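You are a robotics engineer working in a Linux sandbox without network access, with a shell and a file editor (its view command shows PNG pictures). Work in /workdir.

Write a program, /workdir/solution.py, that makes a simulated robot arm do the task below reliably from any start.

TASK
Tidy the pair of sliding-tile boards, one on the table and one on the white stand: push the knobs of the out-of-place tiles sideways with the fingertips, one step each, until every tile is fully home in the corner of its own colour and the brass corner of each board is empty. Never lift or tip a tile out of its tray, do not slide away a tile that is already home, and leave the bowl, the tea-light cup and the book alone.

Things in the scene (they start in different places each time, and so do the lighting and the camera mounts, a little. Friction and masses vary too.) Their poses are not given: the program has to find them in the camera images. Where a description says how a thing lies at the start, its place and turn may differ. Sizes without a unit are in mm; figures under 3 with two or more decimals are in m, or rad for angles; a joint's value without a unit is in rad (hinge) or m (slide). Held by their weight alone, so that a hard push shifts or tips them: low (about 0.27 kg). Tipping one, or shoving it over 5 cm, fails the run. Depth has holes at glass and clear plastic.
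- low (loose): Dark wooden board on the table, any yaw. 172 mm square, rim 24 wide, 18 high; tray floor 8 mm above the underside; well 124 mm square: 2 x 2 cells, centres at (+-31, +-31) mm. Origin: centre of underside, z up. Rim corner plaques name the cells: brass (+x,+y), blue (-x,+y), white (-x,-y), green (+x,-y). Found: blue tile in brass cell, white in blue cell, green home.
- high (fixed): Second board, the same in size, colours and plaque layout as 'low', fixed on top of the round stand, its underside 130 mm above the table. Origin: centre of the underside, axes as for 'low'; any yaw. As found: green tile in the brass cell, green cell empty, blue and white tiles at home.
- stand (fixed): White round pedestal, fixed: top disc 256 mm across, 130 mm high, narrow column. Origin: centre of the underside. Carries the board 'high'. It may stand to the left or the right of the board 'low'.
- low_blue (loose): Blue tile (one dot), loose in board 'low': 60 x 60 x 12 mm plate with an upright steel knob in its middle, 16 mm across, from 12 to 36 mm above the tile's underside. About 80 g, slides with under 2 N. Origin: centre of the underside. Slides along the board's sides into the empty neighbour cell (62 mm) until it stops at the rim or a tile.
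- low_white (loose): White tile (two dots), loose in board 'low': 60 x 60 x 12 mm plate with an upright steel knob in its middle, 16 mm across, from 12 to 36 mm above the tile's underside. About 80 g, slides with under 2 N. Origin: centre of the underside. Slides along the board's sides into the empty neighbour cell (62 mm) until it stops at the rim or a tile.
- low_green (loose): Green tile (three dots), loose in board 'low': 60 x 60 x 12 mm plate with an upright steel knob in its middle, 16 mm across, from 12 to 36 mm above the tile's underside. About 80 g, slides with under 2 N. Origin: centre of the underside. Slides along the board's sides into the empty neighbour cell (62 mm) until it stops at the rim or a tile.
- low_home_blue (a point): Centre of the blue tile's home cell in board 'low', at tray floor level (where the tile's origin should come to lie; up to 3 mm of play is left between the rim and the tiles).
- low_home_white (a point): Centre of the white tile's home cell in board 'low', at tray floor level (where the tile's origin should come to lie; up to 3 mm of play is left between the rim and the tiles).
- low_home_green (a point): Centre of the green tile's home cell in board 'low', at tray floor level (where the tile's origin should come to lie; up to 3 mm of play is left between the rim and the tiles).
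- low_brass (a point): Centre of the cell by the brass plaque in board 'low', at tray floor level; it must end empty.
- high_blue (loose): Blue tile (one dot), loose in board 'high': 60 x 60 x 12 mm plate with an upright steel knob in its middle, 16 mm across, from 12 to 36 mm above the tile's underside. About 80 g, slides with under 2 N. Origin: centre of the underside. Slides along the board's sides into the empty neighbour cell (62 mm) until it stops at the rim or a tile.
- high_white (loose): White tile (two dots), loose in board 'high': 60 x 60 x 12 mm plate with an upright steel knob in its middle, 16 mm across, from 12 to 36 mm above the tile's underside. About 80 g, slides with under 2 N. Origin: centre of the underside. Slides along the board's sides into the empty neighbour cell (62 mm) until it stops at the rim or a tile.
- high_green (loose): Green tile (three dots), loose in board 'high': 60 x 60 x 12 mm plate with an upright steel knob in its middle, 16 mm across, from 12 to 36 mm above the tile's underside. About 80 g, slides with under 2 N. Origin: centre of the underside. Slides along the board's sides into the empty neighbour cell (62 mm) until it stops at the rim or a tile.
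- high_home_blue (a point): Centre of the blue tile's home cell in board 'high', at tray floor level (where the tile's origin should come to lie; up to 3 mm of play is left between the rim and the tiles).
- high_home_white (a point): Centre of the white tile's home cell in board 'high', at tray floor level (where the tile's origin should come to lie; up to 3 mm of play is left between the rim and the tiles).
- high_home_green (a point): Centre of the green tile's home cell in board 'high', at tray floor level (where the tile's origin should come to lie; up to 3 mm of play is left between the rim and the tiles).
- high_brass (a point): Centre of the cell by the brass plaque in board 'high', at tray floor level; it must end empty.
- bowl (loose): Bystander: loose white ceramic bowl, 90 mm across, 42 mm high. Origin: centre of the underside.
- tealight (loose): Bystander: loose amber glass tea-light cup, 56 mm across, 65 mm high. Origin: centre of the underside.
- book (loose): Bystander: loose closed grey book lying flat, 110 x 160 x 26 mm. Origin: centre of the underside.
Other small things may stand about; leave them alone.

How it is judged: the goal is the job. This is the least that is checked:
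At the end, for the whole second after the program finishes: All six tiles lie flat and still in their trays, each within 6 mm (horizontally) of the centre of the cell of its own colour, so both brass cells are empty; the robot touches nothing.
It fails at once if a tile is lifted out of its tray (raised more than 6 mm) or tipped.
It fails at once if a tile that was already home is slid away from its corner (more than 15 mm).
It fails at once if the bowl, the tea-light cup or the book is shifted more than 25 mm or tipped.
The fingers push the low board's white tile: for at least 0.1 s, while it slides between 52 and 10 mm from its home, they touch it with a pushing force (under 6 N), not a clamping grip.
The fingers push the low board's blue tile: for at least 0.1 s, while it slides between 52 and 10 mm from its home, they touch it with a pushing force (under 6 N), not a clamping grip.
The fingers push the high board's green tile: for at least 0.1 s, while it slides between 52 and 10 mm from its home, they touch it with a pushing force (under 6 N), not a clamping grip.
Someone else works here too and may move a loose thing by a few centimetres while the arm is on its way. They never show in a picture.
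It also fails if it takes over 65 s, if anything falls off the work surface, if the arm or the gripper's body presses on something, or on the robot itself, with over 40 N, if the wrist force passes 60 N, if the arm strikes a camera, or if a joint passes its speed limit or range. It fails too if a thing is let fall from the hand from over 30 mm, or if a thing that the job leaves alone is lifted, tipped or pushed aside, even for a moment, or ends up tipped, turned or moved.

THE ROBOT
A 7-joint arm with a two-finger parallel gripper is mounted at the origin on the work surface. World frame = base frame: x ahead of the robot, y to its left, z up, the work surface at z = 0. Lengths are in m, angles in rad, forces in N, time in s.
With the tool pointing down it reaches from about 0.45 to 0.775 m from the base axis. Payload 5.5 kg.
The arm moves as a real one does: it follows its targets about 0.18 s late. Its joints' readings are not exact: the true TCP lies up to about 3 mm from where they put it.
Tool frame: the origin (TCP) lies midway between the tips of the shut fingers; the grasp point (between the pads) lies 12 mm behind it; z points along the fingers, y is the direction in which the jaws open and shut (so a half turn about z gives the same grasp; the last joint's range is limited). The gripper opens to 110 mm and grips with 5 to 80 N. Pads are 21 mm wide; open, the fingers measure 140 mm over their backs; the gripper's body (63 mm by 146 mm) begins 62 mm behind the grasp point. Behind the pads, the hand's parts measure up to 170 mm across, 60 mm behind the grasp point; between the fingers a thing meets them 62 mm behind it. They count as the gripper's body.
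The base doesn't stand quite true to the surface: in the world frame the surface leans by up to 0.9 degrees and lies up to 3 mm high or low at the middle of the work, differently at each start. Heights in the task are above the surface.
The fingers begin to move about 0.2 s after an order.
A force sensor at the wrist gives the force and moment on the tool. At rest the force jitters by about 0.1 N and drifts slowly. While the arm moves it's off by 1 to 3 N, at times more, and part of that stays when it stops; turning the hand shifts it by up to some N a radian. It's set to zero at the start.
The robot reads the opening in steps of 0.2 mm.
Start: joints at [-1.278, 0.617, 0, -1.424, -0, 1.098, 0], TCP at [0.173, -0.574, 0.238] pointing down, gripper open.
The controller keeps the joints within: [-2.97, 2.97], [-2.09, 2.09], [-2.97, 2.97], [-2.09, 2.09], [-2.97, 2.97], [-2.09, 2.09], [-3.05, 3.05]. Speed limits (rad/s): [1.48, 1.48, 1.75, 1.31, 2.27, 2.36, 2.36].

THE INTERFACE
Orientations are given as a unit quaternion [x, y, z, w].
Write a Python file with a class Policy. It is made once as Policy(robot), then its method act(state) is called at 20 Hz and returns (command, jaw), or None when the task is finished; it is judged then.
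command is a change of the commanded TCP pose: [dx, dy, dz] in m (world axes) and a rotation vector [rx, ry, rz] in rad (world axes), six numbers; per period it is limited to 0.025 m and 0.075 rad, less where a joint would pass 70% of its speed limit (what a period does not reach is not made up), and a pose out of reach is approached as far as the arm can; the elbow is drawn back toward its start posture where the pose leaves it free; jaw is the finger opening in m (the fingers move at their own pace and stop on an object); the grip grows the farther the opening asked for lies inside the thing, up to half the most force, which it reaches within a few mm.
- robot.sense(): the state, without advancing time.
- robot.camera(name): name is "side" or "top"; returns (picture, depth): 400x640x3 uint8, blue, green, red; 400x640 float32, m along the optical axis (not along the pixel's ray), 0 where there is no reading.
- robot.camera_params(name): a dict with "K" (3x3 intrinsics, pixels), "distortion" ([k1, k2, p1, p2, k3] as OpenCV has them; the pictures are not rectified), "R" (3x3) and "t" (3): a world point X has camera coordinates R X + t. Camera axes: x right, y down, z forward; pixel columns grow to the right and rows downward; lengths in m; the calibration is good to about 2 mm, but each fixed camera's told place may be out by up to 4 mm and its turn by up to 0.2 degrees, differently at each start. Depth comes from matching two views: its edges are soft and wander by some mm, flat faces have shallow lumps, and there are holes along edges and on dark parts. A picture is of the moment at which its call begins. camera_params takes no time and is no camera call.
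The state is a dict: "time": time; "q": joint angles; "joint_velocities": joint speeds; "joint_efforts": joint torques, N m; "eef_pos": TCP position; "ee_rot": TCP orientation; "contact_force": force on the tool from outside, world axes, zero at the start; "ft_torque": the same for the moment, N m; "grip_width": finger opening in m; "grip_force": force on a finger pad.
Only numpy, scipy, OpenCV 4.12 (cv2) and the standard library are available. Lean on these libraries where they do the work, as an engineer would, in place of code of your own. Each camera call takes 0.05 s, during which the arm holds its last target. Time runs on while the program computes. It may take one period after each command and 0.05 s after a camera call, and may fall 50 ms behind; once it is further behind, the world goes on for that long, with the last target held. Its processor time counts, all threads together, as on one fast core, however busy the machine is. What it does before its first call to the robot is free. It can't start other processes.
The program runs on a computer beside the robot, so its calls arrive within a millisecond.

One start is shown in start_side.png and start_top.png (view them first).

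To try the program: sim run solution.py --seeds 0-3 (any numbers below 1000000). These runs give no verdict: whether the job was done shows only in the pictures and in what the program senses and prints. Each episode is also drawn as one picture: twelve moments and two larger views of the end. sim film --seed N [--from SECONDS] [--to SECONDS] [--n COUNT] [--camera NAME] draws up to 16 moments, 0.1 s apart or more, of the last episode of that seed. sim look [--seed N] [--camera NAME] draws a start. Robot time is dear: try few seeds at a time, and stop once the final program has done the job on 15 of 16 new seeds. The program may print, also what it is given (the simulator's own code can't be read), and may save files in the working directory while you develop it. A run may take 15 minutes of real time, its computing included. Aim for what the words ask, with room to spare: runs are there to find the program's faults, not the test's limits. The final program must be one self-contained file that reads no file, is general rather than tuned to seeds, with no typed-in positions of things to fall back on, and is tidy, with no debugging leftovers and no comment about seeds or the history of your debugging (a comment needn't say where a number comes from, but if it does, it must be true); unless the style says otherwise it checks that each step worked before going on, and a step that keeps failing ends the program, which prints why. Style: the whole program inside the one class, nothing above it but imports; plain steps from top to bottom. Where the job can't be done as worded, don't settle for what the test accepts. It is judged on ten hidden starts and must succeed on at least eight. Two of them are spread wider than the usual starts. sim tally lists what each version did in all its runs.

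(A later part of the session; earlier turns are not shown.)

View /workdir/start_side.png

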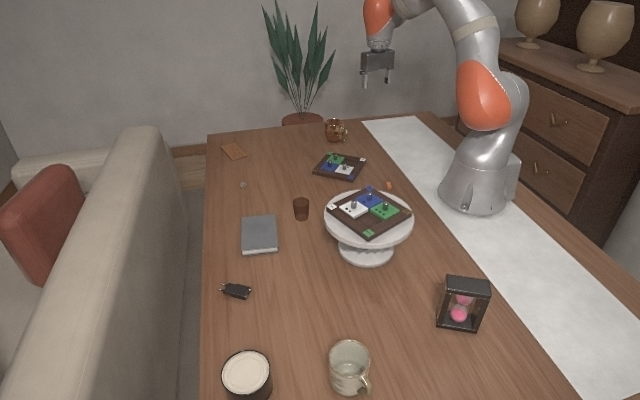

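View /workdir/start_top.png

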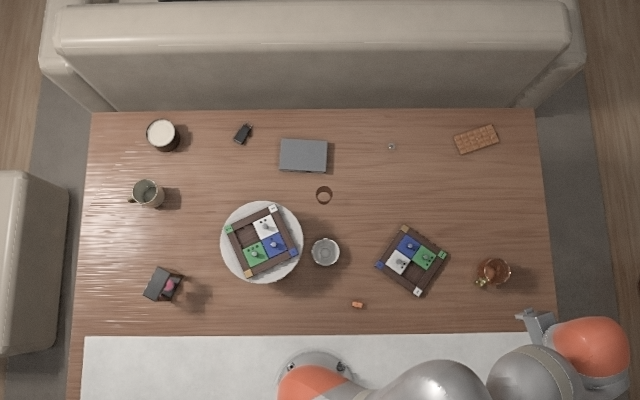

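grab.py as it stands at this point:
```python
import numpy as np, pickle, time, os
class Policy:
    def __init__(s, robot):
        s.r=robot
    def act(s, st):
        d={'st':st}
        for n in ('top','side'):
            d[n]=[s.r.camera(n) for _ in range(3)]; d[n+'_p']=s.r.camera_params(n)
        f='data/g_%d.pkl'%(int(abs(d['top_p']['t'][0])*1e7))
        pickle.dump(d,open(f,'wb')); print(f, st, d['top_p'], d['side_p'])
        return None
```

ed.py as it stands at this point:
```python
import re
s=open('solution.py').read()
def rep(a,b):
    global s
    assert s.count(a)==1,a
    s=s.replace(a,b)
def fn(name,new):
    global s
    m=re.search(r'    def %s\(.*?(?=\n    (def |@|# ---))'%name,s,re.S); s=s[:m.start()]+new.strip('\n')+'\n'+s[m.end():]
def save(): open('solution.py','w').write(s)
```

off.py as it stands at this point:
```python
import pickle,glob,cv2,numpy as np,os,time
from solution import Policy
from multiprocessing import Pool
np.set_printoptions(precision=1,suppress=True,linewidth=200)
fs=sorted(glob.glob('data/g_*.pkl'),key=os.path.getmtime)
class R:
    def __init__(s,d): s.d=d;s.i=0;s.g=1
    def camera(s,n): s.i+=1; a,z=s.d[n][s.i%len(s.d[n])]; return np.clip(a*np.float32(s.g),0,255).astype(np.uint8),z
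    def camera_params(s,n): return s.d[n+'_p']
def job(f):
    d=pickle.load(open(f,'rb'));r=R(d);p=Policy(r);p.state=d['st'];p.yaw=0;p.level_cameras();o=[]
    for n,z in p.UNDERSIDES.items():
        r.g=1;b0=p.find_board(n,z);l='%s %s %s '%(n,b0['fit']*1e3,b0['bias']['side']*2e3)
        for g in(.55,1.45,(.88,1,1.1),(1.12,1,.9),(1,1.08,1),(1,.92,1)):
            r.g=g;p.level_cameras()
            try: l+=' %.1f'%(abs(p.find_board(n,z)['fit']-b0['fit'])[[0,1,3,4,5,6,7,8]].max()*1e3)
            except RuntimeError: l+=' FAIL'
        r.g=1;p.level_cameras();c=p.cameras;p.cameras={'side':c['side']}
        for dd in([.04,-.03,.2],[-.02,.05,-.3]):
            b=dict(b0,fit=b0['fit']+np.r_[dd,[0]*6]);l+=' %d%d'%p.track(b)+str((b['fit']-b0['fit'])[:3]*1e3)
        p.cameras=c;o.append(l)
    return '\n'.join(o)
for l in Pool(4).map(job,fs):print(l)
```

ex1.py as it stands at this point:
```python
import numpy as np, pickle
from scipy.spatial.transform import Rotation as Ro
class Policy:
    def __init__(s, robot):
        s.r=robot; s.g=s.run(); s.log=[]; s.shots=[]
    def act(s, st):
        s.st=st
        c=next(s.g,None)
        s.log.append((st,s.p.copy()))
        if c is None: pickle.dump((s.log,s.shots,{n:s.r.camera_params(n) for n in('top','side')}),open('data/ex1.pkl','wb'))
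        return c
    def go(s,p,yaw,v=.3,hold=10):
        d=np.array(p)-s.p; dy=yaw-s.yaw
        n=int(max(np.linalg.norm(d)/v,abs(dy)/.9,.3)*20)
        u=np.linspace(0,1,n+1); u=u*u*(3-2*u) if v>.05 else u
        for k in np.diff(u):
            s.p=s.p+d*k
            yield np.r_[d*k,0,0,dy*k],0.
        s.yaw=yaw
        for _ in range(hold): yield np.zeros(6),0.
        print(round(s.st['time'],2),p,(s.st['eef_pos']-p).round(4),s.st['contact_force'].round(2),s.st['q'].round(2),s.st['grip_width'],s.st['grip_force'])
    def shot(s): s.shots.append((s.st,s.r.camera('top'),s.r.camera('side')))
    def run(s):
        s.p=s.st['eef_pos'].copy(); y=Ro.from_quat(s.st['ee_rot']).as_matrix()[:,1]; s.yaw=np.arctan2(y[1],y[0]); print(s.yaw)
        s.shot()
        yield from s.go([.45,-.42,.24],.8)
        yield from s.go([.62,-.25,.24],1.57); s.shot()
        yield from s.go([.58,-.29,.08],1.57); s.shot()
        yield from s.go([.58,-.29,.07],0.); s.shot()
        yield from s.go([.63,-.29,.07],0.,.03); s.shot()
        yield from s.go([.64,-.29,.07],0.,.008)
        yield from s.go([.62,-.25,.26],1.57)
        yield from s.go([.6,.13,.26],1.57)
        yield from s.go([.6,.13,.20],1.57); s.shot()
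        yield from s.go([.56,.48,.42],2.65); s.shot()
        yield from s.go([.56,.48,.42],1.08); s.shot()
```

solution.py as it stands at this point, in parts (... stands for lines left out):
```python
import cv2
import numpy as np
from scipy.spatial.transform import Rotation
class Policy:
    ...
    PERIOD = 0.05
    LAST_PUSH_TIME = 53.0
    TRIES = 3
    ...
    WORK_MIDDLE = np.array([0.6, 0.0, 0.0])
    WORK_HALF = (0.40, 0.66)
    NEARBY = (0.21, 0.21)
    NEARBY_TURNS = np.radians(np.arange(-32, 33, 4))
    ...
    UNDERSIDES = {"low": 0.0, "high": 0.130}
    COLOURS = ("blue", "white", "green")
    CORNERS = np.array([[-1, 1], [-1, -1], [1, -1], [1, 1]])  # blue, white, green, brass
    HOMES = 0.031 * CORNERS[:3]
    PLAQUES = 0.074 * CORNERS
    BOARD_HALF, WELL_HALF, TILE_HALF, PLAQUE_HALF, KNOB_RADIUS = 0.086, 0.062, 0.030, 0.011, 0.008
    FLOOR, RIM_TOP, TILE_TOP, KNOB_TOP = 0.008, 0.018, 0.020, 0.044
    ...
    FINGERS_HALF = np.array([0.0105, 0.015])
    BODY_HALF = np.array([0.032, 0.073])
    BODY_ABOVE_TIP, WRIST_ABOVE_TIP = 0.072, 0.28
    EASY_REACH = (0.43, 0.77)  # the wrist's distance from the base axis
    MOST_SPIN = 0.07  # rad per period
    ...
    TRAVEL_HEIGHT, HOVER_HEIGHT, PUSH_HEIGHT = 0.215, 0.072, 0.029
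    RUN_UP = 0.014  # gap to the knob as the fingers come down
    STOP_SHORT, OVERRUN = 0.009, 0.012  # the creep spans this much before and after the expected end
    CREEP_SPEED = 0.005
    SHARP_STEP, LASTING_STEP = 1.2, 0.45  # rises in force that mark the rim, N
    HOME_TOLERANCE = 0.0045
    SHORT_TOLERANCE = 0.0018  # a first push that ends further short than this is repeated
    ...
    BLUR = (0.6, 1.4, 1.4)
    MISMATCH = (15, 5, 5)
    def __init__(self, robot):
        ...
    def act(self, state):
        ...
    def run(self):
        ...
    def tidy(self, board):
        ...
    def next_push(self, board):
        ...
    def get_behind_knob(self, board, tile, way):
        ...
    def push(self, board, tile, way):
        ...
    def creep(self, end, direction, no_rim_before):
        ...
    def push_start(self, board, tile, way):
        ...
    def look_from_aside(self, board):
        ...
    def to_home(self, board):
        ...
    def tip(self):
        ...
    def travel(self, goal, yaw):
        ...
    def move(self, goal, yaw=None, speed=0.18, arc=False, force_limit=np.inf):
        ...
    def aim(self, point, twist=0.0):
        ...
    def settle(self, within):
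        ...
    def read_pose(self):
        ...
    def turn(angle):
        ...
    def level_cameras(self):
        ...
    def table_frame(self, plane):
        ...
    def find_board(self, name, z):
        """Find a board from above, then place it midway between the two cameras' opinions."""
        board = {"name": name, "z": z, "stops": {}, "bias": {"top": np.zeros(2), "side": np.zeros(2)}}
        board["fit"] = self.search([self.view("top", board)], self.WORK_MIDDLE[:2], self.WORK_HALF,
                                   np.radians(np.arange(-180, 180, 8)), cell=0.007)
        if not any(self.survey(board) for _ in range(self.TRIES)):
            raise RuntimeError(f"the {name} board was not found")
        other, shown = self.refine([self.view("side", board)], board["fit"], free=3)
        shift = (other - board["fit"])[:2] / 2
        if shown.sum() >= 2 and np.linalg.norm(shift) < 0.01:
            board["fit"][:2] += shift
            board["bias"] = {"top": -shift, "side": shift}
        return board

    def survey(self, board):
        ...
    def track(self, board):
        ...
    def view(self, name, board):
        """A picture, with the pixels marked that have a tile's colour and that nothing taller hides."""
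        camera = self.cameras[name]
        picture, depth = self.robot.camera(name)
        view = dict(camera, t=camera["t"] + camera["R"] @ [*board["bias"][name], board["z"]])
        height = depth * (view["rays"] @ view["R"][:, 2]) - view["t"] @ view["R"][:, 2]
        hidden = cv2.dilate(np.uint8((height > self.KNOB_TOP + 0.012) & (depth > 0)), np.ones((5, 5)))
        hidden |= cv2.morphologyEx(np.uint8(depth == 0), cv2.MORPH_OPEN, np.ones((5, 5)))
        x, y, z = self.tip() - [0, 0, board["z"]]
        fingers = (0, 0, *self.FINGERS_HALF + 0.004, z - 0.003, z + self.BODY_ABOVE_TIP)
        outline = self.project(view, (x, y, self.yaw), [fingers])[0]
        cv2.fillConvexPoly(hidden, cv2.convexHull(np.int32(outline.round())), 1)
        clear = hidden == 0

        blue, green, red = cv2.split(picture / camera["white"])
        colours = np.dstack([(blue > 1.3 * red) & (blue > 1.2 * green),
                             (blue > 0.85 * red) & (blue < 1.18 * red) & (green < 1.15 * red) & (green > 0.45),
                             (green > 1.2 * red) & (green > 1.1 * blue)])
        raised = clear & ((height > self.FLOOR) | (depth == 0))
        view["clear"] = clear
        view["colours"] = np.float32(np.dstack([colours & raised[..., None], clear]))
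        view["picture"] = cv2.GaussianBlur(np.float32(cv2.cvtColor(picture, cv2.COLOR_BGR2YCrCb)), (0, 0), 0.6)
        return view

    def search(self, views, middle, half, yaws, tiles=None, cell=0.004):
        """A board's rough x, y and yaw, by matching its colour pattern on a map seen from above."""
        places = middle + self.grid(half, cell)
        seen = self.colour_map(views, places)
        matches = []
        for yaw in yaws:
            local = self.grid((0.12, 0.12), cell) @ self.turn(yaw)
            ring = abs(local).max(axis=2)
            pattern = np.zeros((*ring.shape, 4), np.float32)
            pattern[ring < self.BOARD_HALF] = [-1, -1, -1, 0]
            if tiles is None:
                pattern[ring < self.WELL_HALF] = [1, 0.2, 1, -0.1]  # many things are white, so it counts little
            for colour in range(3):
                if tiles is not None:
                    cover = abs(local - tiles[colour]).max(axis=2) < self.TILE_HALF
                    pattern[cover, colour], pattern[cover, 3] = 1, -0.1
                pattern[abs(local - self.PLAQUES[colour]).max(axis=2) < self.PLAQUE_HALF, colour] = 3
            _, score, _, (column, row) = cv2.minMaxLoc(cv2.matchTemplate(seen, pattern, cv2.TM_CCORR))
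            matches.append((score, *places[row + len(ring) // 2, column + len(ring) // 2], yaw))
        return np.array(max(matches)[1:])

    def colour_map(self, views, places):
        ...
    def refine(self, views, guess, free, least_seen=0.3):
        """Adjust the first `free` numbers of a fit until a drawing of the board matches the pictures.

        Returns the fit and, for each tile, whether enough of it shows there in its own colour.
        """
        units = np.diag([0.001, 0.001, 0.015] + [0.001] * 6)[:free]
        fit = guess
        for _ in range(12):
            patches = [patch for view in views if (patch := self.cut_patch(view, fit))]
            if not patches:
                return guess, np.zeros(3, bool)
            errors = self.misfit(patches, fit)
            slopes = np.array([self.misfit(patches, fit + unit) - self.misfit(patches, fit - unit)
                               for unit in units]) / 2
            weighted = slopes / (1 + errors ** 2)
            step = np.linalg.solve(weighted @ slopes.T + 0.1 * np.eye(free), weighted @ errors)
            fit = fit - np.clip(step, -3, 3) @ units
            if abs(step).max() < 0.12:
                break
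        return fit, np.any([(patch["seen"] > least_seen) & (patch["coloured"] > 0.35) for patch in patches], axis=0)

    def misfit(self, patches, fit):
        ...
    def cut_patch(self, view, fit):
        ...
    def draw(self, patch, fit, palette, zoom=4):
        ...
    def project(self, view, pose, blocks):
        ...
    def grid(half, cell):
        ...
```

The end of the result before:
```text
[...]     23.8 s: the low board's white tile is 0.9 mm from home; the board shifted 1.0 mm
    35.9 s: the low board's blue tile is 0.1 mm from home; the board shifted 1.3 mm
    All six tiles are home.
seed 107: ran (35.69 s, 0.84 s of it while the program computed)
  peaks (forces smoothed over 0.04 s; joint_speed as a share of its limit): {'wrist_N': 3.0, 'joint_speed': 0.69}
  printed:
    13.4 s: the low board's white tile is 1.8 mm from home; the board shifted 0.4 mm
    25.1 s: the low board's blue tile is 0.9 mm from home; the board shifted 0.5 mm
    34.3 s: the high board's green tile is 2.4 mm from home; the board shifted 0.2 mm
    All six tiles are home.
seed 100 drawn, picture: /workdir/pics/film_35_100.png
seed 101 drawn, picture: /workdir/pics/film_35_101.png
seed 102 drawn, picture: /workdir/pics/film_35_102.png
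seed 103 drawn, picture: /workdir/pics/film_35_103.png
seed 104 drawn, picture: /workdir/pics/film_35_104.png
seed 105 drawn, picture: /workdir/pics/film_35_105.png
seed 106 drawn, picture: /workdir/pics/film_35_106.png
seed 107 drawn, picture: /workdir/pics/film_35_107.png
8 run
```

```bash
cd /workdir; sim run grab.py --seeds 105 | grep -o 'data/g_[0-9]*.pkl' > f105; cat > r.py <<'E'
import pickle,cv2,numpy as np
from solution import Policy
np.set_printoptions(precision=2,suppress=True,linewidth=200)
d=pickle.load(open(open('f105').read().strip(),'rb'))
class R:
    def camera(s,n): return d[n][0]
    def camera_params(s,n): return d[n+'_p']
class P(Policy):
    def search(s,*a,**k): r=super().search(*a,**k);print('search',r*1e3);return r
    def refine(s,v,g,**k): r=super().refine(v,g,**k);p=s.cut_patch(v[0],r[0]);print(g*1e3,r[0]*1e3,r[1],p['seen'],p['coloured']);s.v=v[0];return r
p=P(R());p.state=d['st'];p.yaw=0;p.level_cameras();print([c['white'] for c in p.cameras.values()])
try:p.find_board('high',.13)
except RuntimeError as e:print(e)
cv2.imwrite('a.png',cv2.resize(np.vstack([d['top'][0][0][130:320,130:530],np.uint8(p.v['colours'][130:320,130:530,:3]*200+p.v['colours'][130:320,130:530,3:]*50)]),None,fx=4,fy=4,interpolation=0))
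E
python3 r.py
```

View /workdir/a.png

```text
[array([196., 201., 204.], dtype=float32), array([213., 214., 219.], dtype=float32)]
search [  551.     406.   -1466.08]
search [  539.     370.   -1466.08]
[  539.     370.   -1466.08   -31.     -10.     -32.     -32.      29.     -32.  ] [  534.83   367.19 -1514.3    -31.32    -7.59   -36.83   -30.34    26.87   -28.05] [ True False  True] [0.99 1.   1.  ] [0.86 0.36 0.82]
search [  539.     370.   -1466.08]
[  539.     370.   -1466.08   -31.     -10.     -32.     -32.      29.     -32.  ] [  534.83   367.19 -1514.3    -31.32    -7.59   -36.83   -30.34    26.87   -28.05] [ True False  True] [0.99 1.   1.  ] [0.86 0.36 0.82]
search [  539.     370.   -1466.08]
[  539.     370.   -1466.08   -31.     -10.     -32.     -32.      29.     -32.  ] [  534.83   367.19 -1514.3    -31.32    -7.59   -36.83   -30.34    26.87   -28.05] [ True False  True] [0.99 1.   1.  ] [0.86 0.36 0.82]
the high board was not found
```

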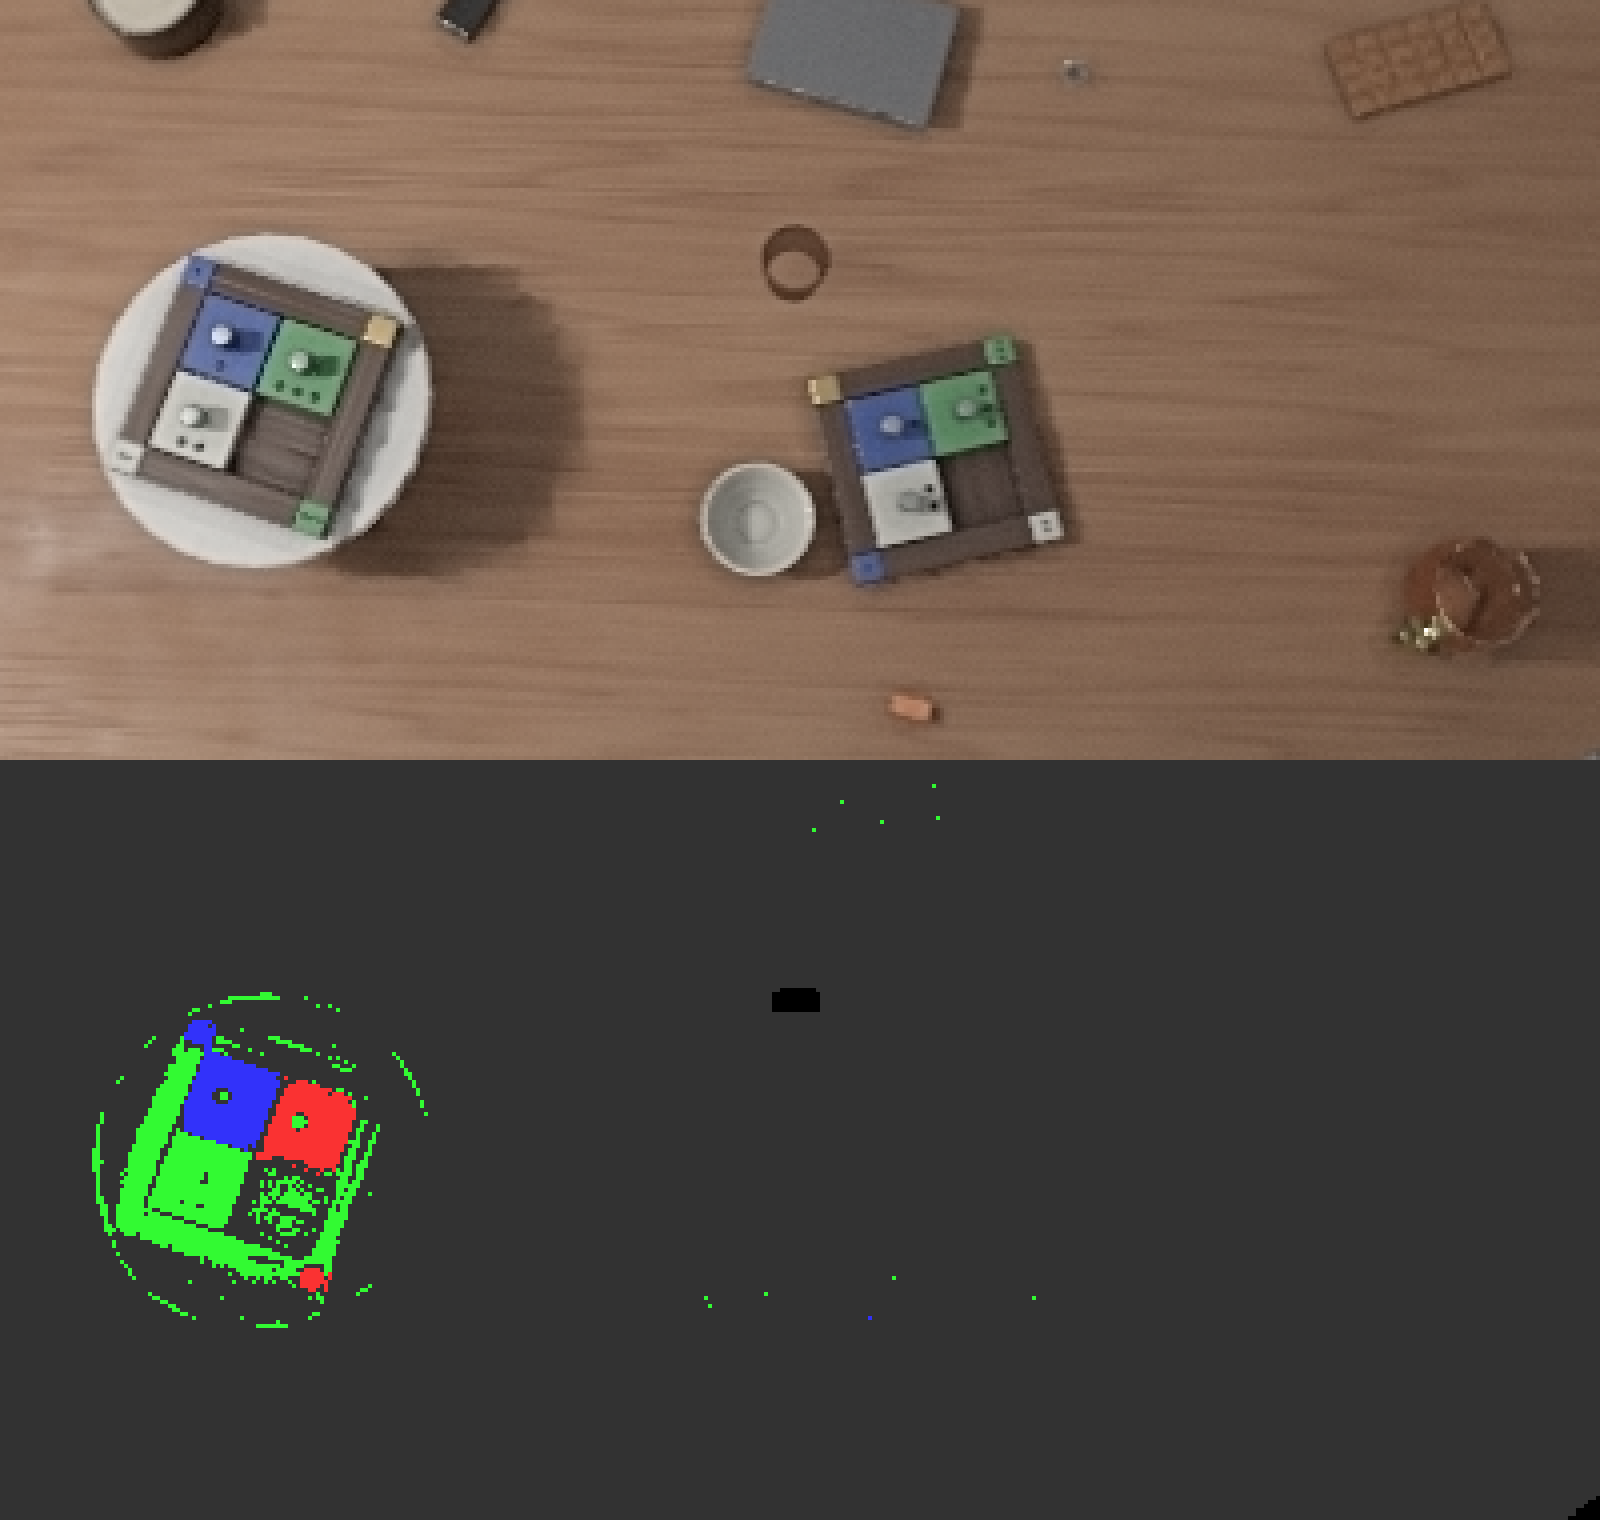

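```bash
cd /workdir; cat > e10.py <<'E'
from ed import *
import ed
i=ed.s.index('        blue, green, red = cv2.split');j=ed.s.index('        view["picture"] = cv2.G')
ed.s=ed.s[:i]+'''        blue, green, red = cv2.split(picture / camera["white"])
        raised = clear & ((height > self.FLOOR) | (depth == 0))
        is_blue = raised & (blue > 1.2 * red) & (blue > 1.15 * green)
        is_green = raised & (green > 1.15 * red) & (green > 1.08 * blue)
        # Glare greys the wood and shade dims the tiles, so white is judged against the lightest grey nearby.
        grey = green * (raised & ~is_blue & ~is_green & (blue > 0.85 * red))
        lightest = cv2.dilate(cv2.erode(grey, np.ones((3, 3))), np.ones((71, 71)))
        whiteness = np.clip((grey / np.maximum(lightest, 0.6) - 0.6) / 0.25, 0, 1)
        view["clear"] = clear
        view["colours"] = np.float32(np.dstack([is_blue, whiteness, is_green, clear]))
'''+ed.s[j:]
rep('''            pattern[ring < self.BOARD_HALF] = [-1, -1, -1, 0]
''','''            pattern[ring < self.BOARD_HALF] = [-1, -0.3, -1, 0]  # many things are white, so it counts little
''')
rep("[1, 0.2, 1, -0.1]  # many things are white, so it counts little","[1, 0.2, 1, -0.1]")
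rep('patch["coloured"] > 0.35','patch["coloured"] > 0.3')
save()
E
python3 e10.py; cat > st.py <<'E'
import pickle,glob,cv2,numpy as np,os
from solution import Policy
from multiprocessing import Pool
np.set_printoptions(precision=2,suppress=True,linewidth=200)
class R:
    def __init__(s,d): s.d=d;s.v=0
    def camera(s,n):
        a,z=s.d[n][0]; return (255*np.clip((a/255.)**2.2*(1-s.v)+s.v,0,1)**(1/2.2)).round().astype(np.uint8),z
    def camera_params(s,n): return s.d[n+'_p']
def job(f):
    d=pickle.load(open(f,'rb'));r=R(d);p=Policy(r);p.state=d['st'];p.yaw=0;p.level_cameras();o=[]
    for n,z in p.UNDERSIDES.items():
        r.v=0;b=p.find_board(n,z);l=n
        for c in p.cameras: l+=' '+str(p.cut_patch(p.view(c,b),b['fit'])['coloured'])
        for v in(.05,.1,.2):
            r.v=v
            try:l+=' %.1f'%(abs(p.find_board(n,z)['fit']-b['fit'])[[0,1,3,4,5,6,7,8]].max()*1e3)
            except RuntimeError:l+=' FAIL'
        o.append(l)
    return '\n'.join(o)
for l in Pool(4).map(job,sorted(glob.glob('data/g_*.pkl'),key=os.path.getmtime)):print(l)
log,sh,C=pickle.load(open('data/ex1.pkl','rb'))
d={'top':[sh[0][1]],'side':[sh[0][2]],'top_p':C['top'],'side_p':C['side']};p=Policy(R(d));p.state=sh[0][0];p.yaw=0;p.level_cameras();B=[p.find_board(*x) for x in p.UNDERSIDES.items()]
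for s in sh[1:6]:
    d['top']=[s[1]];d['side']=[s[2]];p.state=s[0]
    print([(p.track(b),p.cut_patch(p.view('side',b),b['fit'])['coloured']) for b in B])
E
export OMP_NUM_THREADS=1; python3 st.py; python3 off.py
```

```text
low [0.98 0.88 0.91] [0.98 0.87 0.9 ] 0.2 0.2 FAIL
high [0.99 0.86 0.93] [0.96 0.88 0.91] 0.1 0.2 0.4
low [0.98 0.87 0.92] [0.97 0.85 0.9 ] 0.2 0.2 0.1
high [1.   0.9  0.92] [0.91 0.89 0.81] 0.3 0.3 0.4
low [0.98 0.86 0.91] [0.97 0.94 0.95] 0.2 0.4 0.8
high [0.98 0.91 0.93] [0.95 0.88 0.88] 0.2 0.3 0.5
low [0.98 0.9  0.88] [0.92 0.92 0.82] 0.7 0.5 FAIL
high [0.99 0.83 0.89] [0.98 0.93 0.94] 0.5 0.7 FAIL
low [0.94 0.92 0.85] [0.92 0.9  0.89] 0.3 0.6 FAIL
high [0.97 0.88 0.89] [0.98 0.86 0.94] 0.2 0.3 0.7
low [0.99 0.86 0.88] [0.97 0.9  0.9 ] 0.1 0.2 0.3
high [0.99 0.87 0.92] [0.96 0.89 0.75] 0.6 0.6 0.8
low [0.98 0.89 0.88] [0.99 0.89 0.92] 0.5 0.7 1.0
high [0.99 0.88 0.91] [0.96 0.86 0.9 ] 0.5 0.5 0.6
low [0.98 0.89 0.94] [0.92 0.92 0.89] 0.3 0.6 FAIL
high [0.99 0.79 0.88] [0.98 0.9  0.95] 0.9 1.1 1.4
low [0.98 0.85 0.94] [0.93 0.86 0.91] 0.3 0.3 0.2
high [0.99 0.87 0.92] [0.96 0.89 0.96] 0.3 0.4 0.6
[((np.True_, np.False_), array([0.98, 0.87, 0.89], dtype=float32)), ((np.True_, np.False_), array([0.96, 0.89, 0.92], dtype=float32))]
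[((np.True_, np.False_), array([0.98, 0.86, 0.9 ], dtype=float32)), ((np.True_, np.False_), array([0.96, 0.88, 0.9 ], dtype=float32))]
[((np.True_, np.False_), array([0.98, 0.87, 0.89], dtype=float32)), ((np.True_, np.False_), array([0.96, 0.88, 0.92], dtype=float32))]
[((np.True_, np.False_), array([0.98, 0.86, 0.9 ], dtype=float32)), ((np.True_, np.False_), array([0.96, 0.89, 0.92], dtype=float32))]
[((np.True_, np.False_), array([0.98, 0.87, 0.89], dtype=float32)), ((np.True_, np.False_), array([0.96, 0.87, 0.91], dtype=float32))]
low [ 621.  -259.4 1439.2   30.7   31.5  -31.5   31.    31.4  -30.5] [-3.8 -0.2]  0.1 0.8 0.2 0.5 0.2 0.2 11[-0.2  0.1 -5.6] 11[-0.1 -0.  -4.8]
high [ 611.3  147.9 -796.7  -32.2   31.4  -31.8  -31.2   30.4   30.9] [-4.7 -0.3]  0.2 0.2 0.7 0.3 0.2 0.3 11[-0.1  0.1  3.1] 11[-0.1  0.1  2.7]
low [ 475.9  152.5 -571.3   31.4   31.   -31.6   31.3   31.7  -30.4] [ 3.1 -7.2]  0.2 0.8 0.2 0.3 0.2 0.3 11[ 0.1 -0.   1.9] 11[ 0.1 -0.   1.7]
high [ 463.3 -350.3 1747.9  -30.7   30.8  -30.   -31.5   32.2   29.8] [ 2.1 -5.2]  0.2 0.6 0.6 0.8 0.1 0.1 11[ 0.4 -0.  -1.6] 11[ 0.4 -0.1 -0.9]
low [  532.5   135.3 -2136.2    30.1    31.2   -31.     30.9    30.    -30.6] [-1.3  3.2]  0.6 0.9 0.2 0.7 0.1 0.3 11[ 0.1  0.2 -0. ] 11[ 0.   0.2 -0.3]
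high [ 532.7 -310.    81.3  -31.5   31.7  -30.5  -30.8   31.4   31.6] [-1.9  2.2]  0.1 0.4 0.5 1.0 0.2 0.1 11[-0.   0.2 -0.6] 11[-0.   0.3 -0.6]
low [  606.4  -233.  -2796.8    30.2    31.5   -31.7    30.8    30.8   -31.6] [0.6 0.6]  0.2 0.4 0.5 1.0 0.1 0.2 11[-0.1  0.1  0.4] 11[-0.1  0.2  0.3]
high [  586.2   192.9 -2990.    -32.4    29.7   -30.9   -32.     31.3    29.9] [-0.6  1. ]  0.3 0.3 0.9 0.2 0.1 0.3 11[-0.2  0.3  4.6] 11[-0.1  0.3  5.1]
low [  504.7  -229.8 -1064.5    31.     31.    -30.8    30.7    30.4   -31. ] [0.6 5.4]  0.4 0.5 0.6 0.4 0.2 0.2 11[0.  0.3 0.4] 11[0.2 0.2 2.1]
high [ 477.8  205.8 2414.   -30.    30.   -29.4  -31.2   32.5   30.2] [2.7 6.1]  0.2 1.2 0.4 0.7 0.2 0.2 11[-0.1  0.2 -2.7] 11[-0.1  0.1 -2.6]
low [  486.7   313.4 -2860.     31.     31.6   -30.7    30.6    30.4   -30.4] [0.8 0.6]  0.2 0.8 0.6 0.7 0.2 0.1 11[0.2 0.3 4.2] 11[0.2 0.2 4.3]
high [  440.9  -180.3 -1759.    -32.     30.6   -32.    -31.     29.8    31.7] [2.9 0.8]  0.1 0.7 0.3 0.4 0.3 0.2 11[0.1 0.1 1.3] 11[0.1 0.1 1. ]
low [ 570.3  304.5 2015.5   30.8   31.6  -31.2   31.7   30.2  -30.9] [3.6 4. ]  0.5 1.1 0.6 0.3 0.1 0.3 11[0.  0.  0.3] 11[0.  0.  0.4]
high [ 551.9 -157.6 3018.7  -30.6   30.   -31.3  -31.8   31.5   29.2] [4.3 3.3]  0.2 1.0 0.2 0.7 0.1 0.3 11[0.  0.1 5.1] 11[0.  0.1 4.7]
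low [  499.   -127.3 -2046.1    30.4    31.2   -32.2    30.9    29.5   -31.5] [5.3 1. ]  0.5 0.3 0.4 0.7 0.2 0.4 11[0.1 0.2 5.9] 11[-0.   0.   5.9]
high [  519.6   342.5 -3075.3   -31.4    28.5   -31.    -32.9    30.2    29. ] [2.8 1.9]  0.7 1.3 0.4 0.9 0.3 0.2 11[-0.   0.1  9.6] 11[-0.   0.1  9.1]
low [ 466.6 -150.6  250.    30.4   31.   -31.3   31.5   30.5  -31. ] [ -9.6 -10.9]  0.1 0.1 0.2 0.3 0.1 0.3 11[ 0.  -0.   0.6] 11[-0.1 -0.1  0.8]
high [  482.6   373.1 -1853.3   -30.6    30.6   -30.4   -31.4    31.5    30.4] [-10.5  -9.9]  0.4 1.2 0.5 1.5 0.2 0.4 11[-0.1  0.   3.1] 11[-0.1  0.   2.3]
```

```bash
cd /workdir; sed -i 's/np.linalg.norm(shift) < 0.01:/np.linalg.norm(shift) < 0.015:/' solution.py; cat solution.py dbg_tail.py > dbg.py; sim run dbg.py --seeds 105; sim run solution.py --seeds 200-207 | grep -v drawn
```

```text
seed 105: ran (36.69 s, 1.34 s of it while the program computed)
  peaks (forces smoothed over 0.04 s; joint_speed as a share of its limit): {'wrist_N': 4.72, 'joint_speed': 0.69}
  printed:
      0.00 survey low [ 471.4 -145.2  249.2   30.3   31.2  -31.4   31.5   30.6  -30.9] True bias [0. 0.]
      0.00 survey high [  487.9   377.9 -1853.5   -30.9    30.6   -30.5   -31.6    31.3    30.3] True bias [0. 0.]
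      4.42 track 0.0  
      5.85 track 0.0  
      10.38 rim at 1.6
      13.22 survey low [ 467.1 -151.6  254.2   30.    31.7  -32.2  -31.2   30.2  -30.5] True bias [ -9.6 -10.8]
    13.2 s: the low board's white tile is 1.3 mm from home; the board shifted 1.0 mm
      15.83 RESYNC [ -2.9 -14.2  -0.1] (14.53, None, None)
      16.28 track 0.0  
      17.70 track 0.0 LOST 
      22.35 rim at 2.8
      25.05 survey low [ 466.4 -151.4  257.1  -32.5   31.8  -31.8  -31.7   30.3  -30.7] True bias [ -9.6 -10.8]
    25.1 s: the low board's blue tile is 1.7 mm from home; the board shifted 0.7 mm
      26.50 track 0.0  
      27.91 track 0.0  
      33.01 rim at 4.8
      35.16 survey high [  482.5   373.4 -1854.2   -30.5    30.6   -30.2   -31.3    30.7   -32.5] True bias [-10.5  -9.6]
    35.2 s: the high board's green tile is 1.5 mm from home; the board shifted 0.3 mm
    All six tiles are home.
seed 105 drawn, picture: /workdir/pics/film_37_105.png
1 run
seed 200: ran (35.43 s, 1.48 s of it while the program computed)
  peaks (forces smoothed over 0.04 s; joint_speed as a share of its limit): {'wrist_N': 4.46, 'joint_speed': 0.69}
  printed:
    12.9 s: the low board's white tile is 0.9 mm from home; the board shifted 0.1 mm
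    24.2 s: the low board's blue tile is 2.1 mm from home; the board shifted 0.5 mm
    33.9 s: the high board's green tile is 1.3 mm from home; the board shifted 0.5 mm
    All six tiles are home.
seed 201: ran (36.48 s, 1.23 s of it while the program computed)
  peaks (forces smoothed over 0.04 s; joint_speed as a share of its limit): {'wrist_N': 3.1, 'joint_speed': 0.69}
  printed:
    13.1 s: the low board's white tile is 1.0 mm from home; the board shifted 1.0 mm
    25.3 s: the low board's blue tile is 2.3 mm from home; the board shifted 1.0 mm
    35.1 s: the high board's green tile is 1.4 mm from home; the board shifted 0.1 mm
    All six tiles are home.
seed 202: ran (35.98 s, 1.23 s of it while the program computed)
  peaks (forces smoothed over 0.04 s; joint_speed as a share of its limit): {'wrist_N': 6.09, 'joint_speed': 0.7}
  printed:
    13.3 s: the low board's white tile is 1.6 mm from home; the board shifted 0.3 mm
    25.2 s: the low board's blue tile is 0.4 mm from home; the board shifted 1.0 mm
    34.6 s: the high board's green tile is 0.8 mm from home; the board shifted 0.1 mm
    All six tiles are home.
seed 203: ran (35.04 s, 1.44 s of it while the program computed)
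  peaks (forces smoothed over 0.04 s; joint_speed as a share of its limit): {'wrist_N': 2.72, 'joint_speed': 0.64}
  printed:
    13.3 s: the low board's white tile is 0.5 mm from home; the board shifted 1.1 mm
    23.8 s: the low board's blue tile is 2.0 mm from home; the board shifted 0.4 mm
    33.6 s: the high board's green tile is 1.5 mm from home; the board shifted 0.2 mm
    All six tiles are home.
seed 204: ran (36.38 s, 1.18 s of it while the program computed)
  peaks (forces smoothed over 0.04 s; joint_speed as a share of its limit): {'wrist_N': 3.02, 'joint_speed': 0.4}
  printed:
    12.2 s: the low board's white tile is 1.0 mm from home; the board shifted 0.8 mm
    24.7 s: the low board's blue tile is 1.3 mm from home; the board shifted 0.5 mm
    34.9 s: the high board's green tile is 1.2 mm from home; the board shifted 0.1 mm
    All six tiles are home.
seed 205: ran (35.28 s, 1.13 s of it while the program computed)
  peaks (forces smoothed over 0.04 s; joint_speed as a share of its limit): {'wrist_N': 3.84, 'joint_speed': 0.69}
  printed:
    12.4 s: the low board's white tile is 1.3 mm from home; the board shifted 0.5 mm
    24.2 s: the low board's blue tile is 0.9 mm from home; the board shifted 0.7 mm
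    33.9 s: the high board's green tile is 1.9 mm from home; the board shifted 0.3 mm
    All six tiles are home.
seed 206: ran (36.67 s, 1.22 s of it while the program computed)
  peaks (forces smoothed over 0.04 s; joint_speed as a share of its limit): {'wrist_N': 6.54, 'joint_speed': 0.69}
  printed:
    13.4 s: the low board's white tile is 1.4 mm from home; the board shifted 0.4 mm
    25.6 s: the low board's blue tile is 0.7 mm from home; the board shifted 0.7 mm
    35.2 s: the high board's green tile is 0.7 mm from home; the board shifted 0.3 mm
    All six tiles are home.
seed 207: ran (34.78 s, 0.68 s of it while the program computed)
  peaks (forces smoothed over 0.04 s; joint_speed as a share of its limit): {'wrist_N': 3.34, 'joint_speed': 0.66}
  printed:
    12.8 s: the low board's white tile is 1.4 mm from home; the board shifted 0.5 mm
    24.1 s: the low board's blue tile is 1.7 mm from home; the board shifted 0.3 mm
    33.4 s: the high board's green tile is 0.6 mm from home; the board shifted 0.2 mm
    All six tiles are home.
8 run
```

```bash
cd /workdir; sim run solution.py --seeds 208-215 | grep -v drawn; sim tally | tail -30; python3 - <<'E'
import cv2,glob,numpy as np
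T=[]
for s in range(200,216):
    im=cv2.imread(glob.glob('pics/film_*_%d.png'%s)[0])
    T.append(cv2.resize(im[810:1040,810:1040],None,fx=2,fy=2,interpolation=2))
cv2.imwrite('a.png',np.vstack([np.hstack(T[i:i+4]) for i in range(0,16,4)]))
E
```

View /workdir/a.png

```text
seed 208: ran (36.23 s, 0.98 s of it while the program computed)
  peaks (forces smoothed over 0.04 s; joint_speed as a share of its limit): {'wrist_N': 3.26, 'joint_speed': 0.68}
  printed:
    13.0 s: the low board's white tile is 1.5 mm from home; the board shifted 0.3 mm
    24.4 s: the low board's blue tile is 1.0 mm from home; the board shifted 1.1 mm
    34.7 s: the high board's green tile is 2.4 mm from home; the board shifted 0.3 mm
    All six tiles are home.
seed 209: ran (33.01 s, 1.06 s of it while the program computed)
  peaks (forces smoothed over 0.04 s; joint_speed as a share of its limit): {'wrist_N': 5.34, 'joint_speed': 0.65}
  printed:
    11.2 s: the high board's green tile is 1.4 mm from home; the board shifted 0.2 mm
    20.6 s: the low board's white tile is 1.7 mm from home; the board shifted 0.5 mm
    31.6 s: the low board's blue tile is 2.0 mm from home; the board shifted 1.6 mm
    All six tiles are home.
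seed 210: ran (36.68 s, 0.92 s of it while the program computed)
  peaks (forces smoothed over 0.04 s; joint_speed as a share of its limit): {'wrist_N': 4.35, 'joint_speed': 0.69}
  printed:
    11.9 s: the high board's green tile is 1.8 mm from home; the board shifted 0.4 mm
    23.1 s: the low board's white tile is 0.5 mm from home; the board shifted 1.0 mm
    35.3 s: the low board's blue tile is 0.9 mm from home; the board shifted 0.8 mm
    All six tiles are home.
seed 211: ran (35.47 s, 0.97 s of it while the program computed)
  peaks (forces smoothed over 0.04 s; joint_speed as a share of its limit): {'wrist_N': 5.36, 'joint_speed': 0.69}
  printed:
    12.6 s: the low board's white tile is 0.3 mm from home; the board shifted 1.2 mm
    23.3 s: the low board's blue tile is 2.3 mm from home; the board shifted 1.0 mm
    34.0 s: the high board's green tile is 0.5 mm from home; the board shifted 0.5 mm
    All six tiles are home.
seed 212: ran (36.48 s, 1.53 s of it while the program computed)
  peaks (forces smoothed over 0.04 s; joint_speed as a share of its limit): {'wrist_N': 4.87, 'joint_speed': 0.69}
  printed:
    12.7 s: the high board's green tile is 3.1 mm from home; the board shifted 1.3 mm
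    22.9 s: the low board's white tile is 1.4 mm from home; the board shifted 0.7 mm
    35.0 s: the low board's blue tile is 1.0 mm from home; the board shifted 1.2 mm
    All six tiles are home.
seed 213: ran (35.68 s, 0.73 s of it while the program computed)
  peaks (forces smoothed over 0.04 s; joint_speed as a share of its limit): {'wrist_N': 2.51, 'joint_speed': 0.52}
  printed:
    10.4 s: the high board's green tile is 0.8 mm from home; the board shifted 0.3 mm
    21.3 s: the low board's white tile is 1.0 mm from home; the board shifted 0.6 mm
    34.2 s: the low board's blue tile is 0.8 mm from home; the board shifted 1.2 mm
    All six tiles are home.
seed 214: ran (34.86 s, 1.21 s of it while the program computed)
  peaks (forces smoothed over 0.04 s; joint_speed as a share of its limit): {'wrist_N': 2.71, 'joint_speed': 0.69}
  printed:
    12.4 s: the low board's white tile is 0.4 mm from home; the board shifted 1.6 mm
    24.4 s: the low board's blue tile is 1.6 mm from home; the board shifted 0.0 mm
    33.4 s: the high board's green tile is 0.7 mm from home; the board shifted 0.3 mm
    All six tiles are home.
seed 215: ran (36.13 s, 1.23 s of it while the program computed)
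  peaks (forces smoothed over 0.04 s; joint_speed as a share of its limit): {'wrist_N': 3.49, 'joint_speed': 0.69}
  printed:
    13.2 s: the low board's white tile is 1.5 mm from home; the board shifted 1.0 mm
    25.2 s: the low board's blue tile is 0.7 mm from home; the board shifted 1.0 mm
    34.7 s: the high board's green tile is 1.1 mm from home; the board shifted 0.0 mm
    All six tiles are home.
8 run
version 1, grab.py: 9 runs, on seeds 0-7,105; peak wrist force 0 N, highest fall 0 mm, largest shift of a thing to be left alone 0 mm
version 2, ex1.py: 1 runs, on seeds 0; peak wrist force 4 N, highest fall 0 mm, largest shift of a thing to be left alone 0 mm
version 3, dbg.py: 2 runs, on seeds 0-1; peak wrist force 4 N, highest fall 0 mm, largest shift of a thing to be left alone 2 mm
version 4, dbg.py: 3 runs, on seeds 0-2; peak wrist force 4 N, highest fall 0 mm, largest shift of a thing to be left alone 6 mm
version 5, dbg.py: 4 runs, on seeds 0-1,3-4; peak wrist force 6 N, highest fall 0 mm, largest shift of a thing to be left alone 1 mm
version 6, injA.py: 1 runs, on seeds 5; peak wrist force 3 N, highest fall 0 mm, largest shift of a thing to be left alone 0 mm
version 7, injB.py: 1 runs, on seeds 1; peak wrist force 3 N, highest fall 0 mm, largest shift of a thing to be left alone 9 mm
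version 8, injA.py: 1 runs, on seeds 5; peak wrist force 4 N, highest fall 0 mm, largest shift of a thing to be left alone 0 mm
version 9, dbg.py: 6 runs, on seeds 10-15; peak wrist force 6 N, highest fall 0 mm, largest shift of a thing to be left alone 1 mm
version 10, solution.py: 8 runs, on seeds 100-107; peak wrist force 5 N, highest fall 0 mm, largest shift of a thing to be left alone 1 mm
version 11, dbg.py: 1 runs, on seeds 105; peak wrist force 5 N, highest fall 0 mm, largest shift of a thing to be left alone 0 mm
version 12, solution.py as it stands: 16 runs, on seeds 200-215; peak wrist force 6 N, highest fall 0 mm, largest shift of a thing to be left alone 1 mm
```

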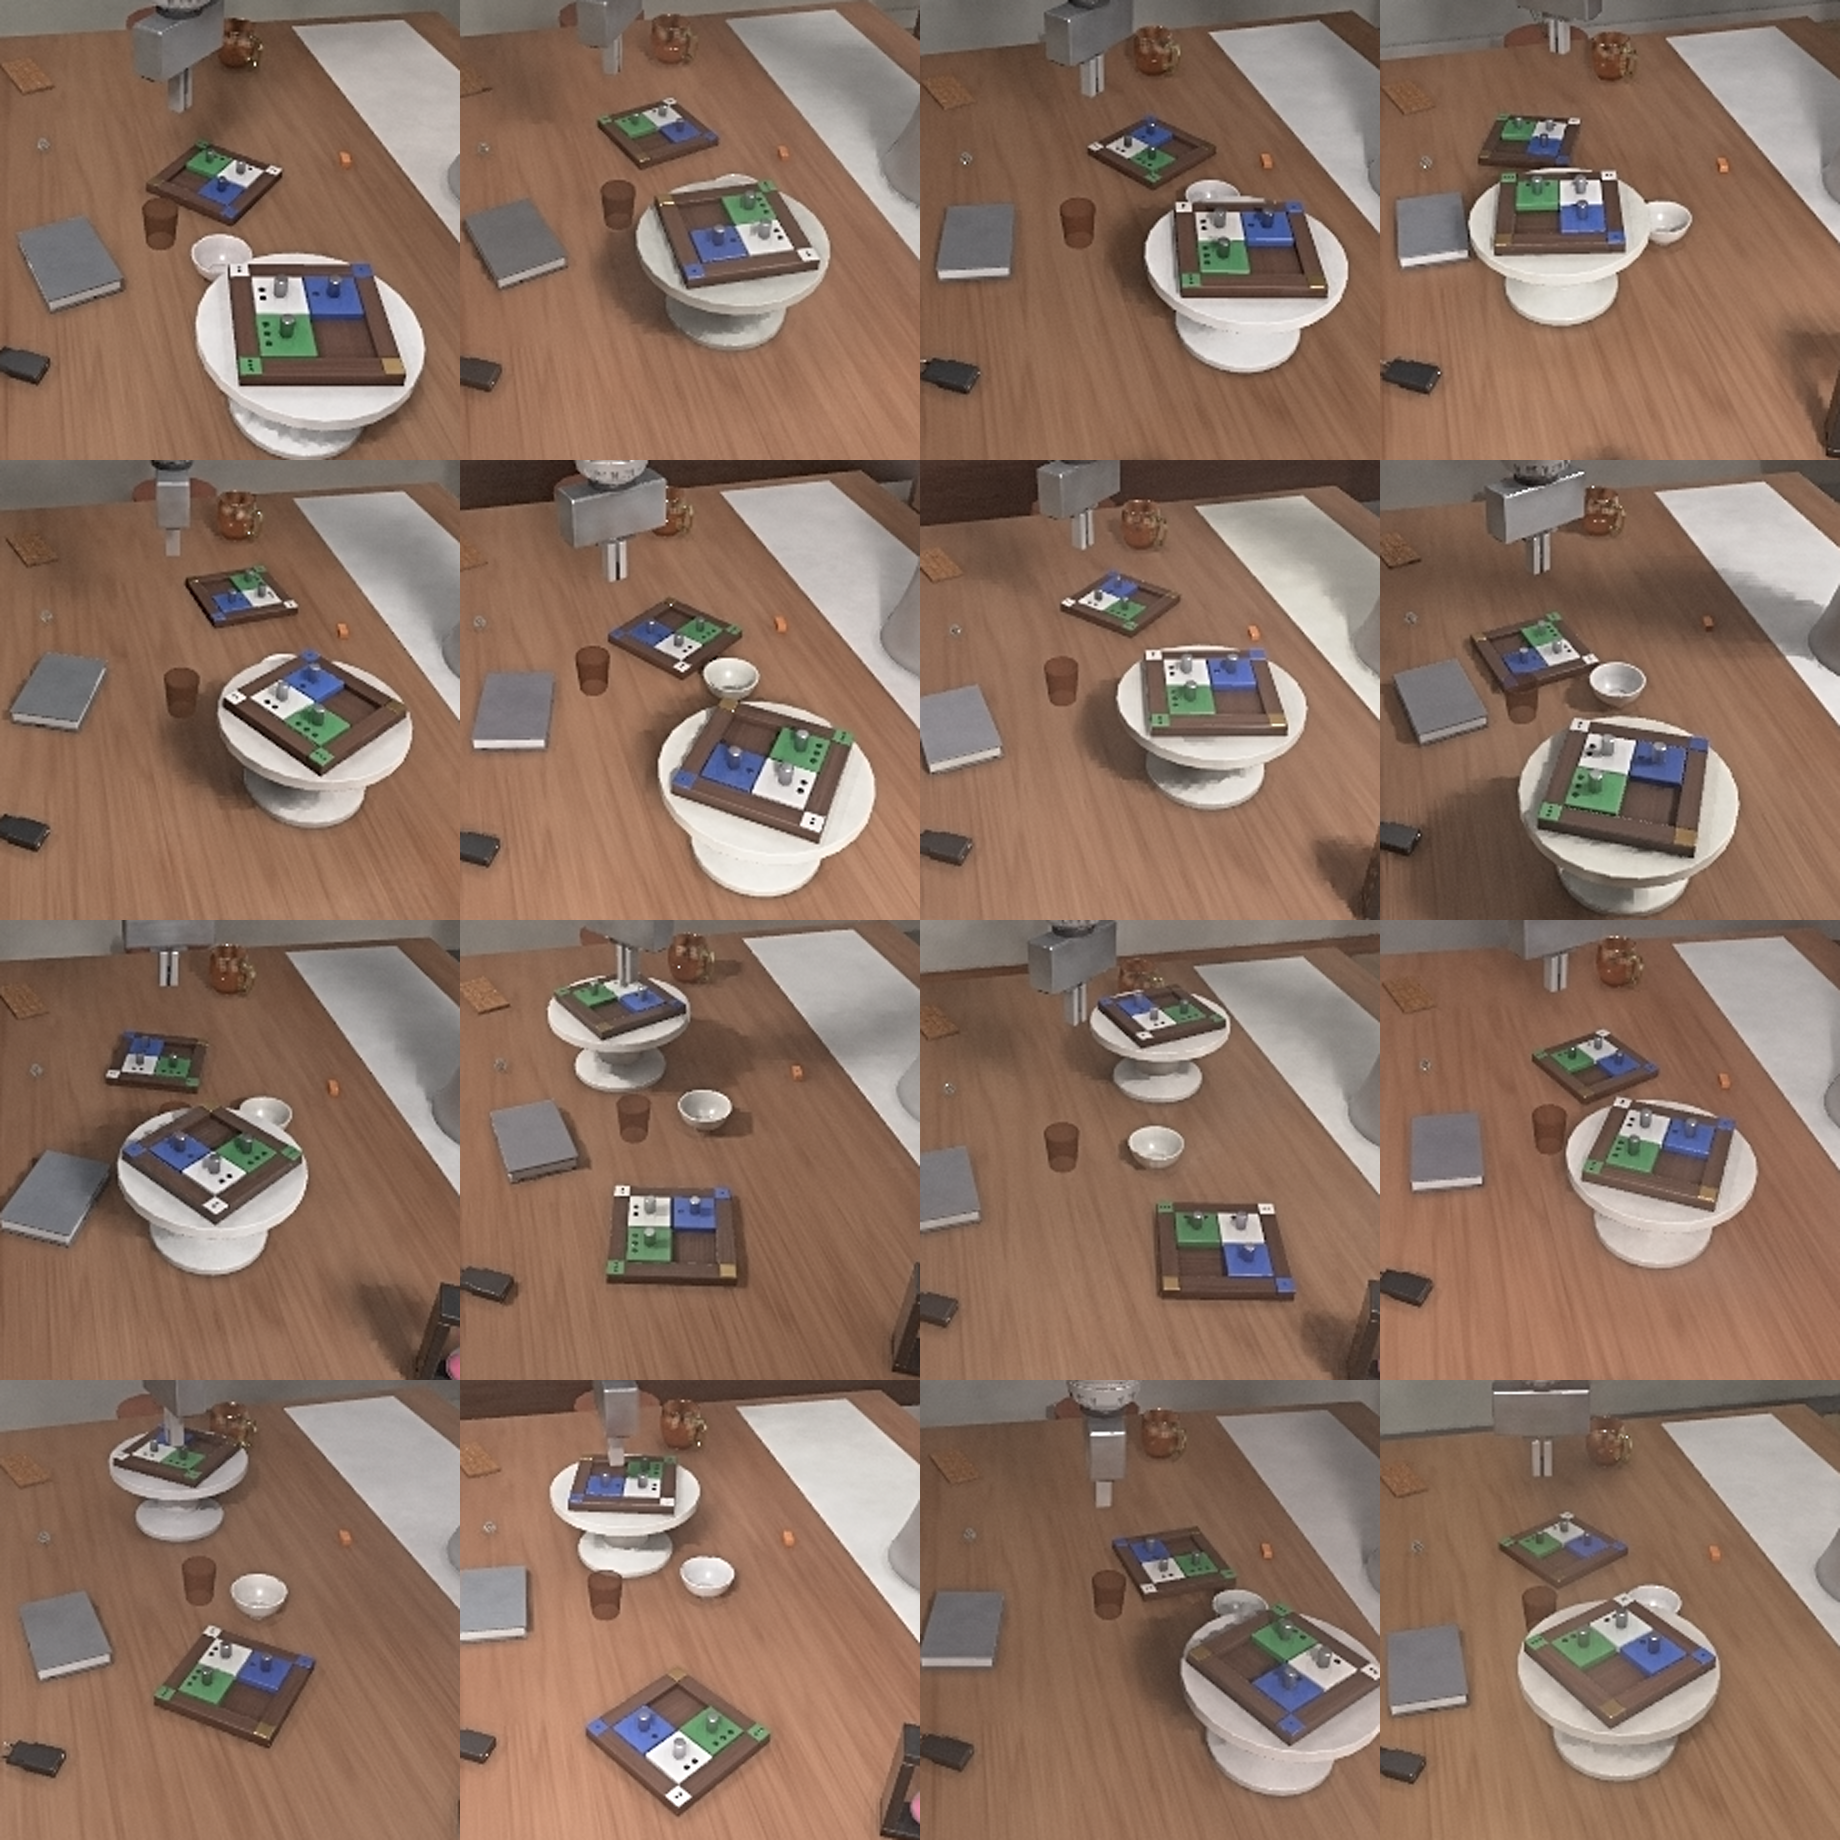

